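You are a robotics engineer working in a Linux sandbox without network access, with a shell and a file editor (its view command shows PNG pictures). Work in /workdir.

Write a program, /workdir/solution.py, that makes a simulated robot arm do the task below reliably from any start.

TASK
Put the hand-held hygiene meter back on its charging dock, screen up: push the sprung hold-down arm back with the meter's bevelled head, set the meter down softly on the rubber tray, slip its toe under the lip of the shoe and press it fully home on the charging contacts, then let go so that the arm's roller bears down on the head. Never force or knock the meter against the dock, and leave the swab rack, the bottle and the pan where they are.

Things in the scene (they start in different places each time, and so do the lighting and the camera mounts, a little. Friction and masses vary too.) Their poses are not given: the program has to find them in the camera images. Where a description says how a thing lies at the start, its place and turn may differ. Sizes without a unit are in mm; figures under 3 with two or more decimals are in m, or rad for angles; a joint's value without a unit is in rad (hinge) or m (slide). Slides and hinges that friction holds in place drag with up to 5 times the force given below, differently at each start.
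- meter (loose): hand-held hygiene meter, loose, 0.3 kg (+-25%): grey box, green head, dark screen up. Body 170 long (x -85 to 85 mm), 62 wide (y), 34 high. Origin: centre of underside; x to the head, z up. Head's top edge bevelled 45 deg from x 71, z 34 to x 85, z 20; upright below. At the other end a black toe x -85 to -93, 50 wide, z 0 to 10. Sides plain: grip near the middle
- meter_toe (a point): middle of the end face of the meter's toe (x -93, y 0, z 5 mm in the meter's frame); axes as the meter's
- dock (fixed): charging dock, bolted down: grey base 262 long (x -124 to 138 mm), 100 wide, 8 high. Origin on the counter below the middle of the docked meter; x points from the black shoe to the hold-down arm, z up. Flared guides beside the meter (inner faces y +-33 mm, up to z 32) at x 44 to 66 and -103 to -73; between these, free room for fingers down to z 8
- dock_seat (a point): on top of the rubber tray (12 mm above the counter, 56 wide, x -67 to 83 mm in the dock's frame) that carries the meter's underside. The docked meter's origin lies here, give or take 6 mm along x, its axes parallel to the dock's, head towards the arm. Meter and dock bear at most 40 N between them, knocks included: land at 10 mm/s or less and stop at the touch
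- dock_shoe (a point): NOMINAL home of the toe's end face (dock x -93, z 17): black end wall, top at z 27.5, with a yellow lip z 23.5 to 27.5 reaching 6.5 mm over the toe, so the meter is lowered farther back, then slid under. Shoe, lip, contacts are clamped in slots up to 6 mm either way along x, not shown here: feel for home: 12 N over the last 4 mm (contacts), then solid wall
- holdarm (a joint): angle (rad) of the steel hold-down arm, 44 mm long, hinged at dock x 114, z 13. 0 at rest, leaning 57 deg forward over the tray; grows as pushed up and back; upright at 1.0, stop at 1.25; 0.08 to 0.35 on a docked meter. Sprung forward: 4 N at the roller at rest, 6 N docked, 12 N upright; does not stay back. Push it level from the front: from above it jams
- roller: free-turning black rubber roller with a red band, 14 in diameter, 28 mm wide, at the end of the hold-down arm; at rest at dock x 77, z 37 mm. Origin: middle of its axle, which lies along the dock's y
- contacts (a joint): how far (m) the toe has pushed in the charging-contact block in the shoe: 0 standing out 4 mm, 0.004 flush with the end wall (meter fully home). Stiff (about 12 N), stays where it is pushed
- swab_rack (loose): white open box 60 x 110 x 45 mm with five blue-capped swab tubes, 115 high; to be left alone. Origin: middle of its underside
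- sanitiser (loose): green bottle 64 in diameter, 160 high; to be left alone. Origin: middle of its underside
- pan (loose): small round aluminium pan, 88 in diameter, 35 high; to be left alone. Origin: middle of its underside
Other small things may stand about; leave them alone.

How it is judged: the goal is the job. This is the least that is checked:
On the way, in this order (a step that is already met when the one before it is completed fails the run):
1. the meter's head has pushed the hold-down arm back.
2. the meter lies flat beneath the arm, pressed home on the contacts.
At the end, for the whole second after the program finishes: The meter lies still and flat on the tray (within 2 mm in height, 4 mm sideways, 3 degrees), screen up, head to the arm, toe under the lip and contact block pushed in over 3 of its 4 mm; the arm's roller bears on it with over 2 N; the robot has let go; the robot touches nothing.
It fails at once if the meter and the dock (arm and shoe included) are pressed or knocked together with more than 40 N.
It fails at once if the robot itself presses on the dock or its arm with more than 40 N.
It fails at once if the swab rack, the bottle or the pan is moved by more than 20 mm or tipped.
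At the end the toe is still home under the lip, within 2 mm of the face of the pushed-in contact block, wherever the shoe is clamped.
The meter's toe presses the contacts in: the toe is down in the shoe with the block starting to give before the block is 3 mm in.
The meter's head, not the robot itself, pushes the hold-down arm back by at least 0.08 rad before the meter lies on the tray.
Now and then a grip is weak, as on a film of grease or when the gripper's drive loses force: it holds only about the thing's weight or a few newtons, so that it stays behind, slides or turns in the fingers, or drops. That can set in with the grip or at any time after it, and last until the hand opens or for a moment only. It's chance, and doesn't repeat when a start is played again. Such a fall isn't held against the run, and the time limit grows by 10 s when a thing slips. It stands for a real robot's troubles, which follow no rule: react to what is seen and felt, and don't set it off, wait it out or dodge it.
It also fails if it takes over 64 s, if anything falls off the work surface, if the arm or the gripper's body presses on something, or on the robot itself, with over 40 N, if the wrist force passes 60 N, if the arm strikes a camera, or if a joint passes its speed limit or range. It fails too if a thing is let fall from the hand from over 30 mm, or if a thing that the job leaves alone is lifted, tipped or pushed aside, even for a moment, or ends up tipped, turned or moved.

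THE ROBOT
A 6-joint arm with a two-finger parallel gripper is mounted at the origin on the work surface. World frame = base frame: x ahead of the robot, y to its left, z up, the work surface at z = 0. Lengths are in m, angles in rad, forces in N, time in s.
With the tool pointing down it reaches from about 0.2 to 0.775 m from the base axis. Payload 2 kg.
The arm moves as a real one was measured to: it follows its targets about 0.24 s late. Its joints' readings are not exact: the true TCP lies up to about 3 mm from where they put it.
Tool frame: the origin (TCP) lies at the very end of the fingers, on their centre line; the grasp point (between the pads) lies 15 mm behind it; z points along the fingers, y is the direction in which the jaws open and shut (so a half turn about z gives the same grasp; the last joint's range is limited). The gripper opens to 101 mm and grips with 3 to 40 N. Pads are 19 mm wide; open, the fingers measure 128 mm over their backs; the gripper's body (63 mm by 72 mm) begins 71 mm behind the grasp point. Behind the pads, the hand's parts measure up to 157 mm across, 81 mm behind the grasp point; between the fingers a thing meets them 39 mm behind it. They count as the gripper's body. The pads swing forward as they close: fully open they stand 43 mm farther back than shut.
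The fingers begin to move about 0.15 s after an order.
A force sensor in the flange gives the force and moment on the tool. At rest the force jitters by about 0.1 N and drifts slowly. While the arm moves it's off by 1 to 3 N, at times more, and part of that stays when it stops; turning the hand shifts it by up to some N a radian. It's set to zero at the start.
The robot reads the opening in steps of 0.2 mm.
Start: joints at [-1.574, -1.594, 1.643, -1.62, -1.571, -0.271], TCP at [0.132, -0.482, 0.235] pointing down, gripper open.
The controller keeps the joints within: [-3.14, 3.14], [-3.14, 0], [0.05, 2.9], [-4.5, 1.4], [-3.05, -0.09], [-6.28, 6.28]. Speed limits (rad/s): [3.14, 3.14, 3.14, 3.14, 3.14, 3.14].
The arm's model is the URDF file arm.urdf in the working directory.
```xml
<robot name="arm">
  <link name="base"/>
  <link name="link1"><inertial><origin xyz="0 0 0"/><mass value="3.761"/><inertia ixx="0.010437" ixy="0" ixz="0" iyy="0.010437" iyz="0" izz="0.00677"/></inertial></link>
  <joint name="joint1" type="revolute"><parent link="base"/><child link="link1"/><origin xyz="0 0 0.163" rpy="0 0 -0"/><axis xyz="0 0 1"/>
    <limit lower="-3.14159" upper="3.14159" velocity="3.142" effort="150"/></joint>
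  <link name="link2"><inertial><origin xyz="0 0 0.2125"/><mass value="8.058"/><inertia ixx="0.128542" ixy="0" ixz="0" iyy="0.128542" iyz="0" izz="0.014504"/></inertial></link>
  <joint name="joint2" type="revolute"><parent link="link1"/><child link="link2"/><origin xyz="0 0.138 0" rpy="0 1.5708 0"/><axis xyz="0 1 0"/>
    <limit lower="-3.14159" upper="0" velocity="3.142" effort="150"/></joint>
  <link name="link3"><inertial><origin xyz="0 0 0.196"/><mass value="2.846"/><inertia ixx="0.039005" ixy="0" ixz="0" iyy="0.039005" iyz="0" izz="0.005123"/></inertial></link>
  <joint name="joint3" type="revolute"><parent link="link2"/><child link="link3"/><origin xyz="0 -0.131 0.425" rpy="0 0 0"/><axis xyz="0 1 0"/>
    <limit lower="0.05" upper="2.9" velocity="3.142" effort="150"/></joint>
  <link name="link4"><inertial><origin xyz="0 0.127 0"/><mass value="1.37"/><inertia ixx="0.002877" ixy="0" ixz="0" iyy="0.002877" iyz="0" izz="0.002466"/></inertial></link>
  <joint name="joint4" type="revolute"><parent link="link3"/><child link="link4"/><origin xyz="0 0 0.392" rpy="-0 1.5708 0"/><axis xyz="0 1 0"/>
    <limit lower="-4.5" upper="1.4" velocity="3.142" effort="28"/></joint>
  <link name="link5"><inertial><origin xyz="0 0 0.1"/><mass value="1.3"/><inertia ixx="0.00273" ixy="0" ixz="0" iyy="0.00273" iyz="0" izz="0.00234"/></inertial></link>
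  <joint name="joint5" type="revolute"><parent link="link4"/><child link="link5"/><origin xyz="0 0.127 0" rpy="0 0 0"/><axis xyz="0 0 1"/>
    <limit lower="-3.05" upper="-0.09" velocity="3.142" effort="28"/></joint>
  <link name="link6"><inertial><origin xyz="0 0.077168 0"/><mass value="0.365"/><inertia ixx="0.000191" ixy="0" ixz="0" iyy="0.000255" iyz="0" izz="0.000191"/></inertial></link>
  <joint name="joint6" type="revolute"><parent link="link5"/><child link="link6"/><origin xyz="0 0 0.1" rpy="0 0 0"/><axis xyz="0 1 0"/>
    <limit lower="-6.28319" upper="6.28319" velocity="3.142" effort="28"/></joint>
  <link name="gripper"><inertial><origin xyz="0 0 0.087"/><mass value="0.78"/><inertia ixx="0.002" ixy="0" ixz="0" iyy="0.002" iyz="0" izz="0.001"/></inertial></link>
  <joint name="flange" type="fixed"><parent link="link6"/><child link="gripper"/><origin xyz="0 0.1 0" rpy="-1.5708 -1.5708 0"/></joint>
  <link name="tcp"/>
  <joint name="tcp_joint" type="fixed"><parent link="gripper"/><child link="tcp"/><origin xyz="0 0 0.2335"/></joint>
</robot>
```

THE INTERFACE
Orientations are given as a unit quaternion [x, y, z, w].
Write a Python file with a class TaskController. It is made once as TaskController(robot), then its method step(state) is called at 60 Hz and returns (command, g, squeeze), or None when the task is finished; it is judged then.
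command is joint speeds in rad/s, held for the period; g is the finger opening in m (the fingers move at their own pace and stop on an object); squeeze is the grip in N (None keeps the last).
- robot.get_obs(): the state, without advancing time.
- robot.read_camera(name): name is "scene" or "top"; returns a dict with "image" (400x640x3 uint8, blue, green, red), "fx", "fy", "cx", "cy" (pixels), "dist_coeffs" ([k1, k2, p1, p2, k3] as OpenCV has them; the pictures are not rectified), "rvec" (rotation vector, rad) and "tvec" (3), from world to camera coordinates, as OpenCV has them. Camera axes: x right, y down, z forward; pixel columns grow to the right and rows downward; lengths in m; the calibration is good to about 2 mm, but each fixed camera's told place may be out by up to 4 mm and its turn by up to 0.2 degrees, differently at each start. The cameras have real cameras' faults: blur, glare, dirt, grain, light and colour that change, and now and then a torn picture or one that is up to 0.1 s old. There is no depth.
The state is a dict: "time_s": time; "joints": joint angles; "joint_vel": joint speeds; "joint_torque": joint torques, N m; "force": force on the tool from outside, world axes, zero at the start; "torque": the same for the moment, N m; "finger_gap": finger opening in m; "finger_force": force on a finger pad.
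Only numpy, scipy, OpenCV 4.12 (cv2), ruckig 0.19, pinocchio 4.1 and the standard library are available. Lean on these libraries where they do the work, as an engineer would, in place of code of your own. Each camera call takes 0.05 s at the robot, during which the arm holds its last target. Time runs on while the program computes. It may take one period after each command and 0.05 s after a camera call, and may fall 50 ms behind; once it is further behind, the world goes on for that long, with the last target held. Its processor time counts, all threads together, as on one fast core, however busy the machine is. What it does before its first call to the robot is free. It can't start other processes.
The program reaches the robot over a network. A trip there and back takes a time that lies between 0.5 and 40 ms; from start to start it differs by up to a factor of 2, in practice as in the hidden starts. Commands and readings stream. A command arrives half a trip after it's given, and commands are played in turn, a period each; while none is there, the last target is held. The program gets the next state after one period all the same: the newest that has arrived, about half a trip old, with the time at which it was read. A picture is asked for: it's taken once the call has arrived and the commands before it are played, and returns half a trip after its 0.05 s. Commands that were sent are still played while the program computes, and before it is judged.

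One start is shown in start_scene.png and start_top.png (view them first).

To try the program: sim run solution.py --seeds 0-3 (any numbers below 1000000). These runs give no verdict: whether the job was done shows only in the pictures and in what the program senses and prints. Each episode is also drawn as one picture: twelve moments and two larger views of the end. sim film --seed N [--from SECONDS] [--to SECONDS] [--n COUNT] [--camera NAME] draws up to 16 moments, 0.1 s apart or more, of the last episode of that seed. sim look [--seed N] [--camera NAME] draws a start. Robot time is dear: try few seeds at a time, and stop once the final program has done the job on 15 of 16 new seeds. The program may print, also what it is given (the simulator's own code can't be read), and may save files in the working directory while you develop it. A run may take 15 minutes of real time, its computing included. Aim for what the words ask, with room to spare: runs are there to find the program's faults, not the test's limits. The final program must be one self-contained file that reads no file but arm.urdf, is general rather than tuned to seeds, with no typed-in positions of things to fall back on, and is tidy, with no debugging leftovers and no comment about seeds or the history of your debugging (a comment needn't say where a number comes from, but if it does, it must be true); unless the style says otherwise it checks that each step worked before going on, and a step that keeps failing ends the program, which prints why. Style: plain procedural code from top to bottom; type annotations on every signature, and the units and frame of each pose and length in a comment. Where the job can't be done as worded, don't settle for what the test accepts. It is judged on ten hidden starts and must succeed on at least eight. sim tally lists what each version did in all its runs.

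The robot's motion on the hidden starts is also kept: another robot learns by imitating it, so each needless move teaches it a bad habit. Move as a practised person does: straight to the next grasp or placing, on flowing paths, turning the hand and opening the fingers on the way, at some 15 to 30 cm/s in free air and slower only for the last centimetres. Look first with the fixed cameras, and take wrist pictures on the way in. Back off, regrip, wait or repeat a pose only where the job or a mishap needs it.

View /workdir/start_scene.png

View /workdir/start_top.png

```bash
cd /workdir; ls -la; sim --help; nproc; python -V; python -c "import matplotlib"
```

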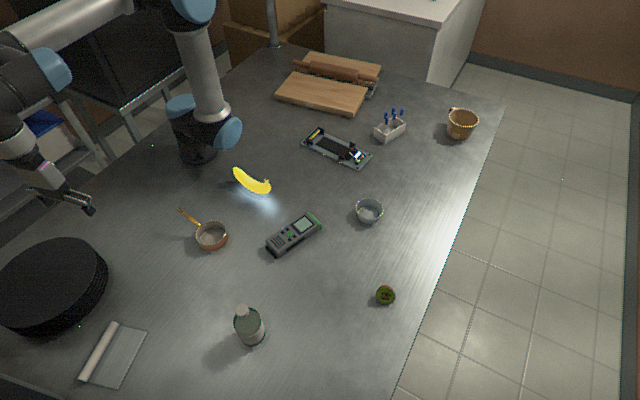

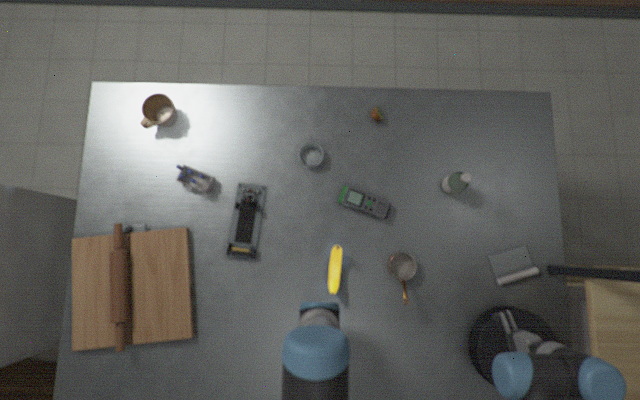

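```text
total 904
drwxr-xr-x  3 agent agent   4096 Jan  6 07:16 .
drwxr-xr-x 23 root  root    4096 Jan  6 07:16 ..
-rw-r--r--  1 agent agent   2854 Jan  1  1970 arm.urdf
drwxr-xr-x  2 agent agent   4096 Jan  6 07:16 pics
-rw-r--r--  1 agent agent 421537 Jan  1  1970 start_scene.png
-rw-r--r--  1 agent agent 486330 Jan  1  1970 start_top.png
usage: sim [-h] {run,look,film,tally} ...

positional arguments:
  {run,look,film,tally}

options:
  -h, --help            show this help message and exit
4
Python 3.13.15
Traceback (most recent call last):
  File "<string>", line 1, in <module>
    import matplotlib
ModuleNotFoundError: No module named 'matplotlib'
```

```bash
cd /workdir; sim run -h; sim look -h; sim film -h; ls pics; for s in 0 1 2; do sim look --seed $s; done; ls -R .
```

```bash
cd /workdir; python -c "
import cv2,numpy as np
s=cv2.imread('start_scene.png');t=cv2.imread('start_top.png')
f=lambda a:cv2.resize(a,None,fx=7,fy=7,interpolation=cv2.INTER_CUBIC)
cv2.imwrite('/tmp/a.png',np.vstack([np.hstack([f(s[110:190,290:390]),f(s[195:275,245:345])]),np.hstack([f(t[180:265,200:300]),f(t[160:245,315:415])])]))"
```

View /tmp/a.png

```text
usage: sim run [-h] [--seeds SEEDS] [--film] program

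positional arguments:
  program

options:
  -h, --help     show this help message and exit
  --seeds SEEDS
  --film
usage: sim look [-h] [--seed SEED] [--camera CAMERA]

options:
  -h, --help       show this help message and exit
  --seed SEED
  --camera CAMERA
usage: sim film [-h] [--seed SEED] [--from START] [--to STOP] [--n N]
                [--camera CAMERA]

options:
  -h, --help       show this help message and exit
  --seed SEED
  --from START
  --to STOP
  --n N
  --camera CAMERA
picture: /workdir/pics/look_1.png
picture: /workdir/pics/look_2.png
picture: /workdir/pics/look_3.png
.:
arm.urdf
pics
start_scene.png
start_top.png

./pics:
look_1.png
look_2.png
look_3.png
```

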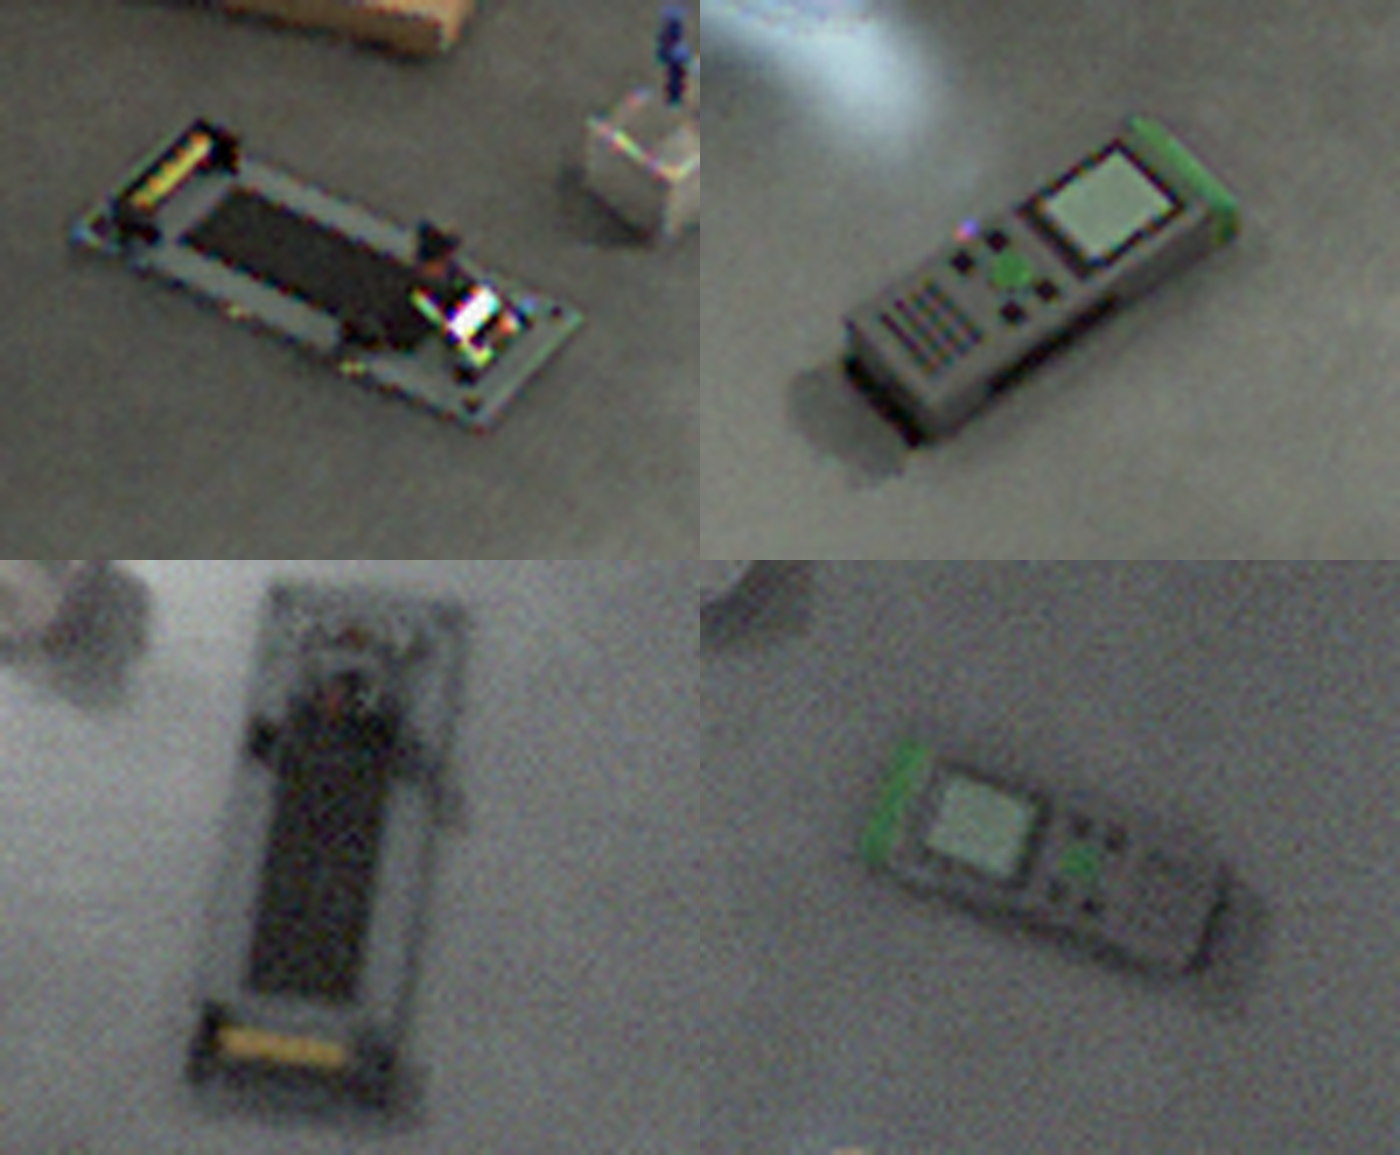

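View /workdir/pics/look_1.png

View /workdir/pics/look_2.png

View /workdir/pics/look_3.png

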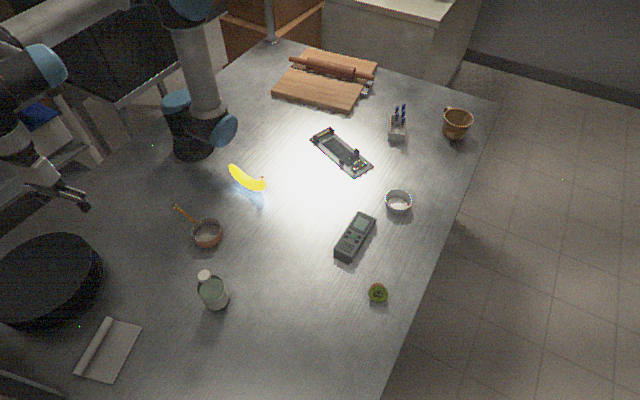

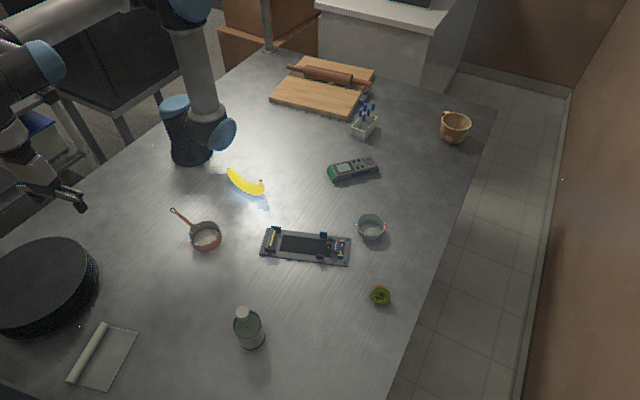

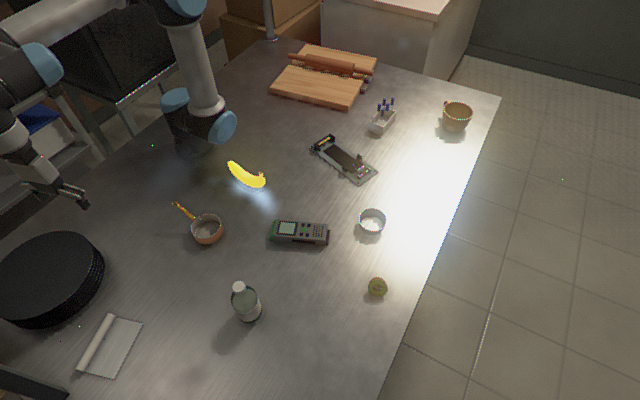

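```bash
cd /workdir; mkdir -p data; cat > grab.py <<'E'
import numpy as np,pickle,os,time
class TaskController:
    def __init__(s,r): s.r=r
    def step(s,st):
        fr=[]
        for i in range(4):
            for n in('scene','top'):
                fr.append((n,s.r.read_camera(n),s.r.get_obs()['time_s']))
        k=len(os.listdir('/workdir/data'))
        fn='/workdir/data/g_%d.pkl'%(time.time()*1000)
        pickle.dump((fr,st),open(fn,'wb'))
        print(fn,[round(f[2],3) for f in fr])
        for f in fr[:2]: print({k:np.round(v,4).tolist() for k,v in f[1].items() if k!='image'})
        print(st)
        return None
E
time sim run grab.py --seeds 0-1; ls data pics
```

```text
seed 0: ran (1.72 s)
  peaks (forces smoothed over 0.04 s; joint_speed as a share of its limit): {'wrist_N': 0.03, 'joint_speed': 0.0}
  printed:
    /workdir/data/g_1799219867486.pkl [0.05, 0.1, 0.158, 0.208, 0.258, 0.308, 0.358, 0.417]
    {'fx': 366.18, 'fy': 366.23, 'cx': 321.49, 'cy': 195.12, 'dist_coeffs': [-0.033, 0.0374, 0.0003, -0.0001, -0.013], 'rvec': [2.3901, 0.6289, -0.2231], 'tvec': [-0.4775, -0.1736, 1.377]}
    {'fx': 366.35, 'fy': 366.46, 'cx': 321.98, 'cy': 193.03, 'dist_coeffs': [-0.0326, 0.0369, -0.0002, -0.0002, -0.0128], 'rvec': [2.1266, -2.1388, 0.1859], 'tvec': [-0.0044, 0.557, 1.17]}
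    {'time_s': 0.0, 'joints': array([-1.574304, -1.5939  ,  1.643412, -1.6203  , -1.5708  , -0.271308]), 'joint_vel': array([ 0.00136015, -0.00056171, -0.00188201, -0.00078962, -0.00188662,
            0.00016461]), 'joint_torque': array([ 3.55384497e-02, -2.13822713e+01, -2.24945243e+01, -2.43887802e+00,
           -1.32439982e-02,  1.83447598e-02]), 'force': array([0., 0., 0.]), 'torque': array([-5.69590609e-05, -8.01432184e-04,  4.84794663e-04]), 'finger_force': 0.0, 'finger_gap': 0.100858}
seed 1: ran (1.72 s)
  peaks (forces smoothed over 0.04 s; joint_speed as a share of its limit): {'wrist_N': 0.03, 'joint_speed': 0.0}
  printed:
    /workdir/data/g_1799219868032.pkl [0.05, 0.1, 0.158, 0.208, 0.258, 0.308, 0.367, 0.417]
    {'fx': 366.18, 'fy': 366.23, 'cx': 321.49, 'cy': 195.12, 'dist_coeffs': [-0.033, 0.0374, 0.0003, -0.0001, -0.013], 'rvec': [2.3553, 0.6088, -0.2214], 'tvec': [-0.4846, -0.1586, 1.3631]}
    {'fx': 366.35, 'fy': 366.46, 'cx': 321.98, 'cy': 193.03, 'dist_coeffs': [-0.0326, 0.0369, -0.0002, -0.0002, -0.0128], 'rvec': [2.1052, -2.1482, 0.1897], 'tvec': [0.0163, 0.5551, 1.1907]}
    {'time_s': 0.0, 'joints': array([-1.574304, -1.5939  ,  1.6434  , -1.6203  , -1.5708  , -0.271296]), 'joint_vel': array([ 0.00014983,  0.00029147, -0.00162387, -0.00013404,  0.00148131,
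            0.00169175]), 'joint_torque': array([  0.04548026, -21.44238931, -22.47183363,  -2.43206958,
             0.03741723,   0.04269947]), 'force': array([0., 0., 0.]), 'torque': array([0.00928905, 0.00619235, 0.00350022]), 'finger_force': 0.0, 'finger_gap': 0.100858}
2 run
data:
g_1799219867486.pkl
g_1799219868032.pkl

pics:
look_1.png
look_2.png
look_3.png

real	0m15.052s
user	0m0.064s
sys	0m0.014s
```

```bash
cd /workdir; sim run grab.py --seeds 2-15 | grep -c ran; i=0; for f in $(ls data/g_*); do mv $f data/s$i.pkl; i=$((i+1)); done; cat > common.py <<'E'
import pickle,numpy as np,cv2
def load(i):
    fr,st=pickle.load(open(f'/workdir/data/s{i}.pkl','rb'))
    out={}
    for n in('scene','top'):
        l=[f[1] for f in fr if f[0]==n]
        c=dict(l[0]); c['all']=[x['image'] for x in l]; c['image']=np.median(np.array(c['all']),0).astype(np.uint8); out[n]=c
    return out
def proj(c,P):
    K=np.array([[c['fx'],0,c['cx']],[0,c['fy'],c['cy']],[0,0,1]])
    return cv2.projectPoints(np.asarray(P,float).reshape(-1,3),np.array(c['rvec']),np.array(c['tvec']),K,np.array(c['dist_coeffs']))[0].reshape(-1,2)
def ortho(c,z,x0=.15,x1=.85,y0=-.55,y1=.55,r=.002):
    xs=np.arange(x1,x0,-r);ys=np.arange(y1,y0,-r)
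    X,Y=np.meshgrid(xs,ys,indexing='ij')
    uv=proj(c,np.stack([X,Y,X*0+z],-1)).reshape(*X.shape,2).astype(np.float32)
    return cv2.remap(c['image'],uv[...,0],uv[...,1],cv2.INTER_CUBIC)
E
python -c "
from common import *
for n in('top','scene'):
  im=[ortho(load(i)[n],.02,r=.0025) for i in range(16)]
  cv2.imwrite('/tmp/%s.png'%n,np.vstack([np.hstack(im[k:k+4]) for k in range(0,16,4)]))
  c=load(0)[n];R=cv2.Rodrigues(np.array(c['rvec']))[0];print(-R.T@c['tvec'])
"
```

View /tmp/top.png

View /tmp/scene.png

```text
14
[ 0.34888302 -0.00437185  1.24799248]
[ 0.90939764 -0.63937322  0.95839218]
```

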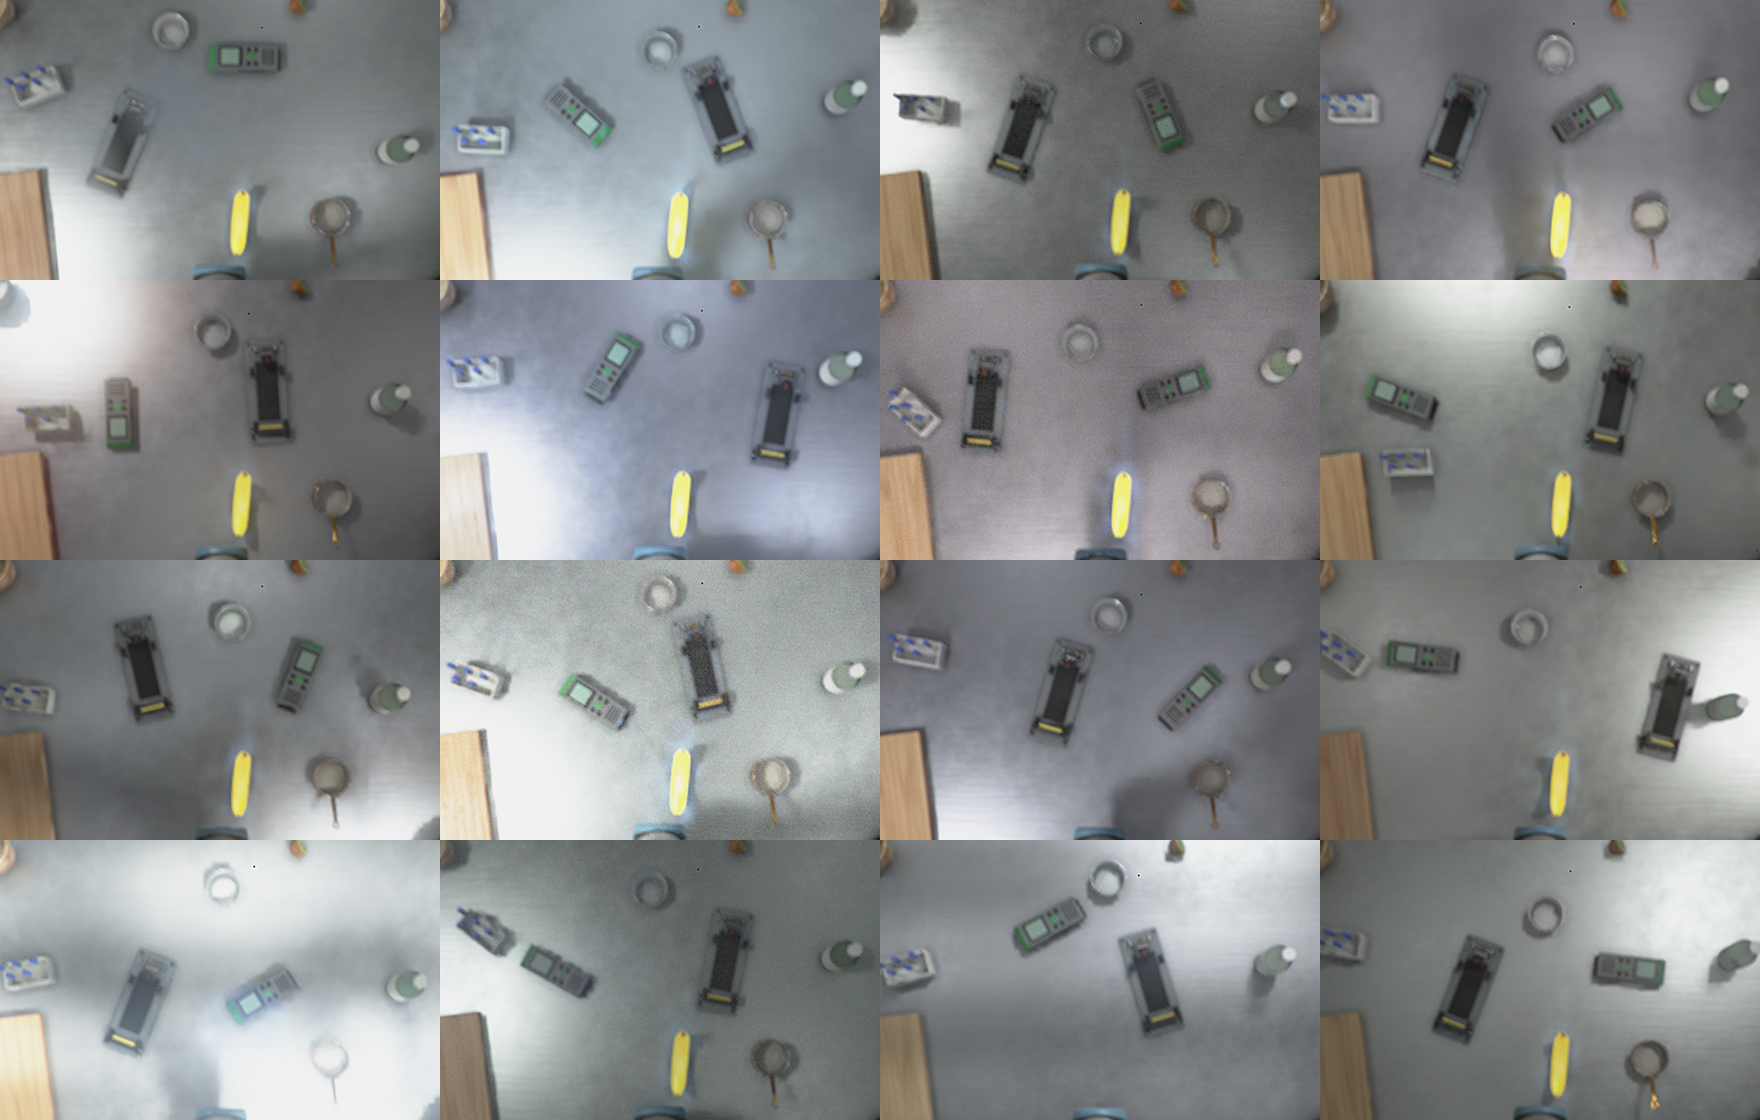

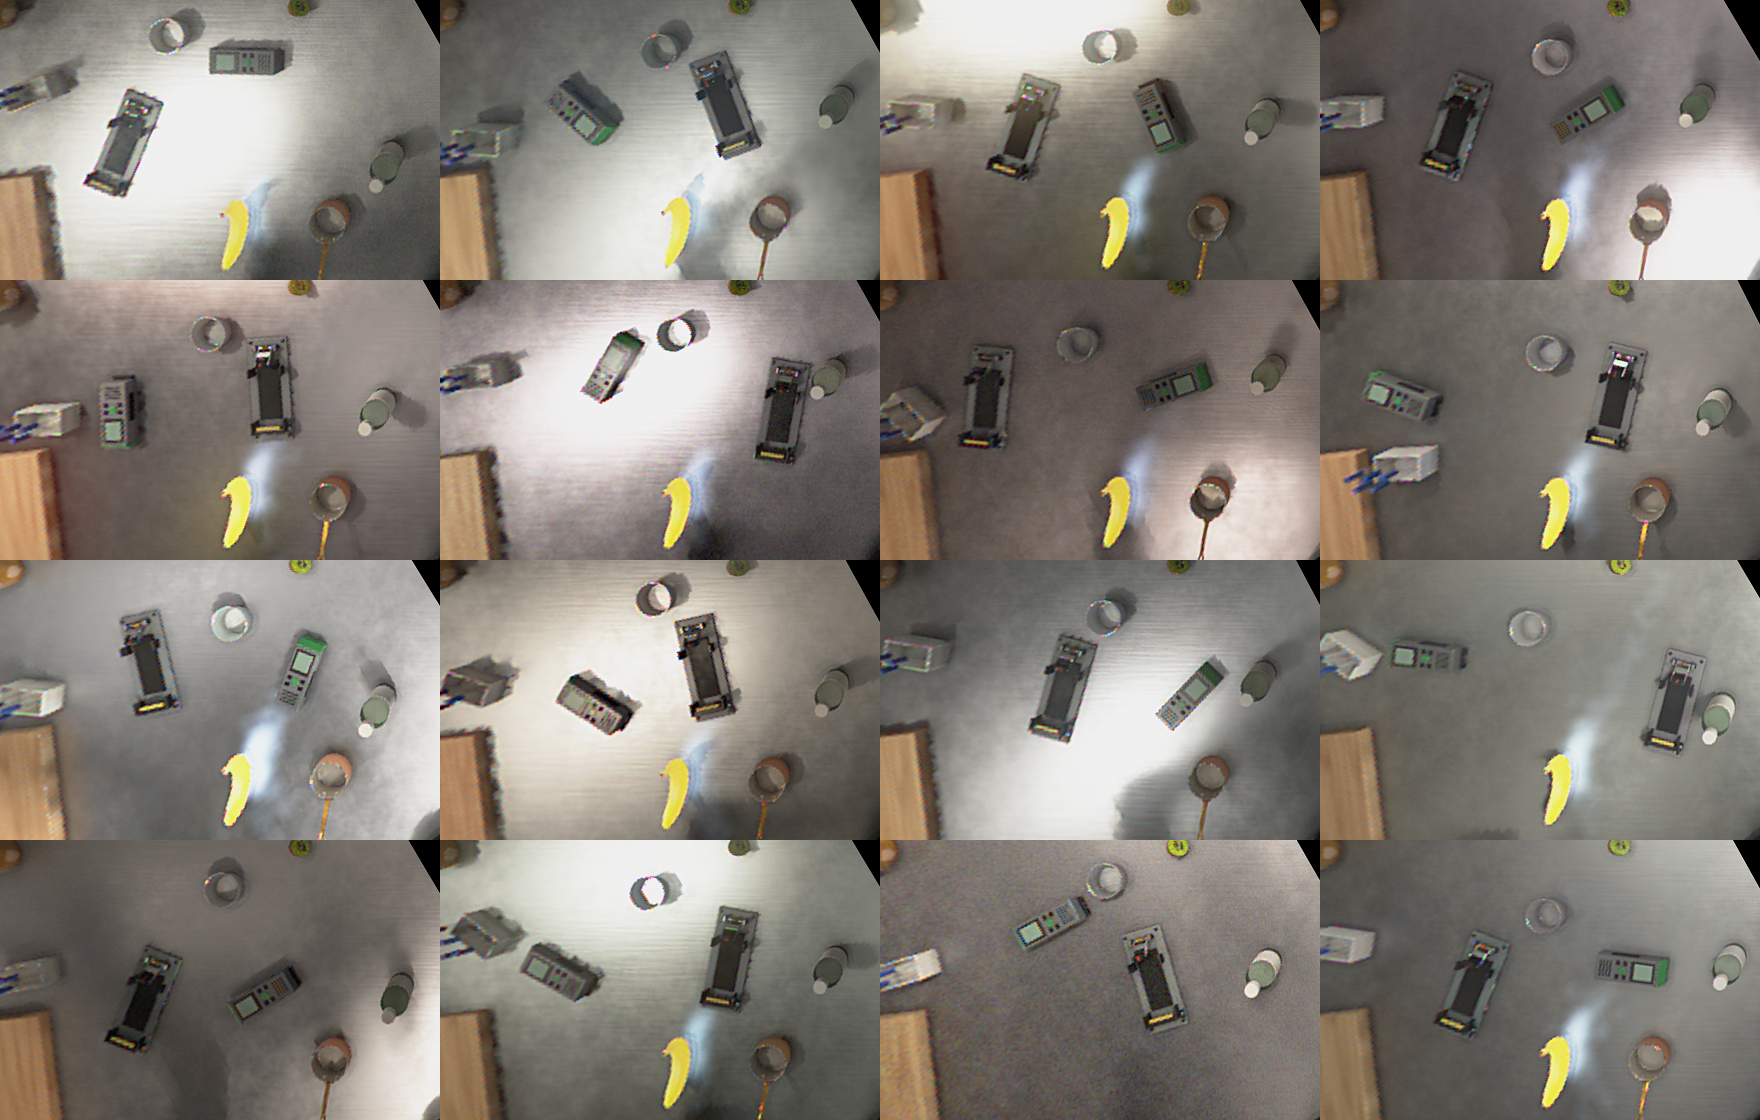

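```bash
cd /workdir; sim look --seed 1 --camera x; sim film --seed 1 --n 2; sim run grab.py --seeds 16 --film | tail -3; mv data/g_* data/s16.pkl; ls pics
```

```text
picture: /workdir/pics/part_0_1.png
            0.00088116]), 'joint_torque': array([ 4.86730533e-04, -2.15199128e+01, -2.24591222e+01, -2.32081170e+00,
            4.78969786e-02,  3.54019022e-02]), 'force': array([0., 0., 0.]), 'torque': array([-0.00366702, -0.00304038, -0.00073409]), 'finger_force': 0.0, 'finger_gap': 0.100858}
1 run
look_1.png
look_2.png
look_3.png
part_0_1.png
refused: cameras: scene, top
```

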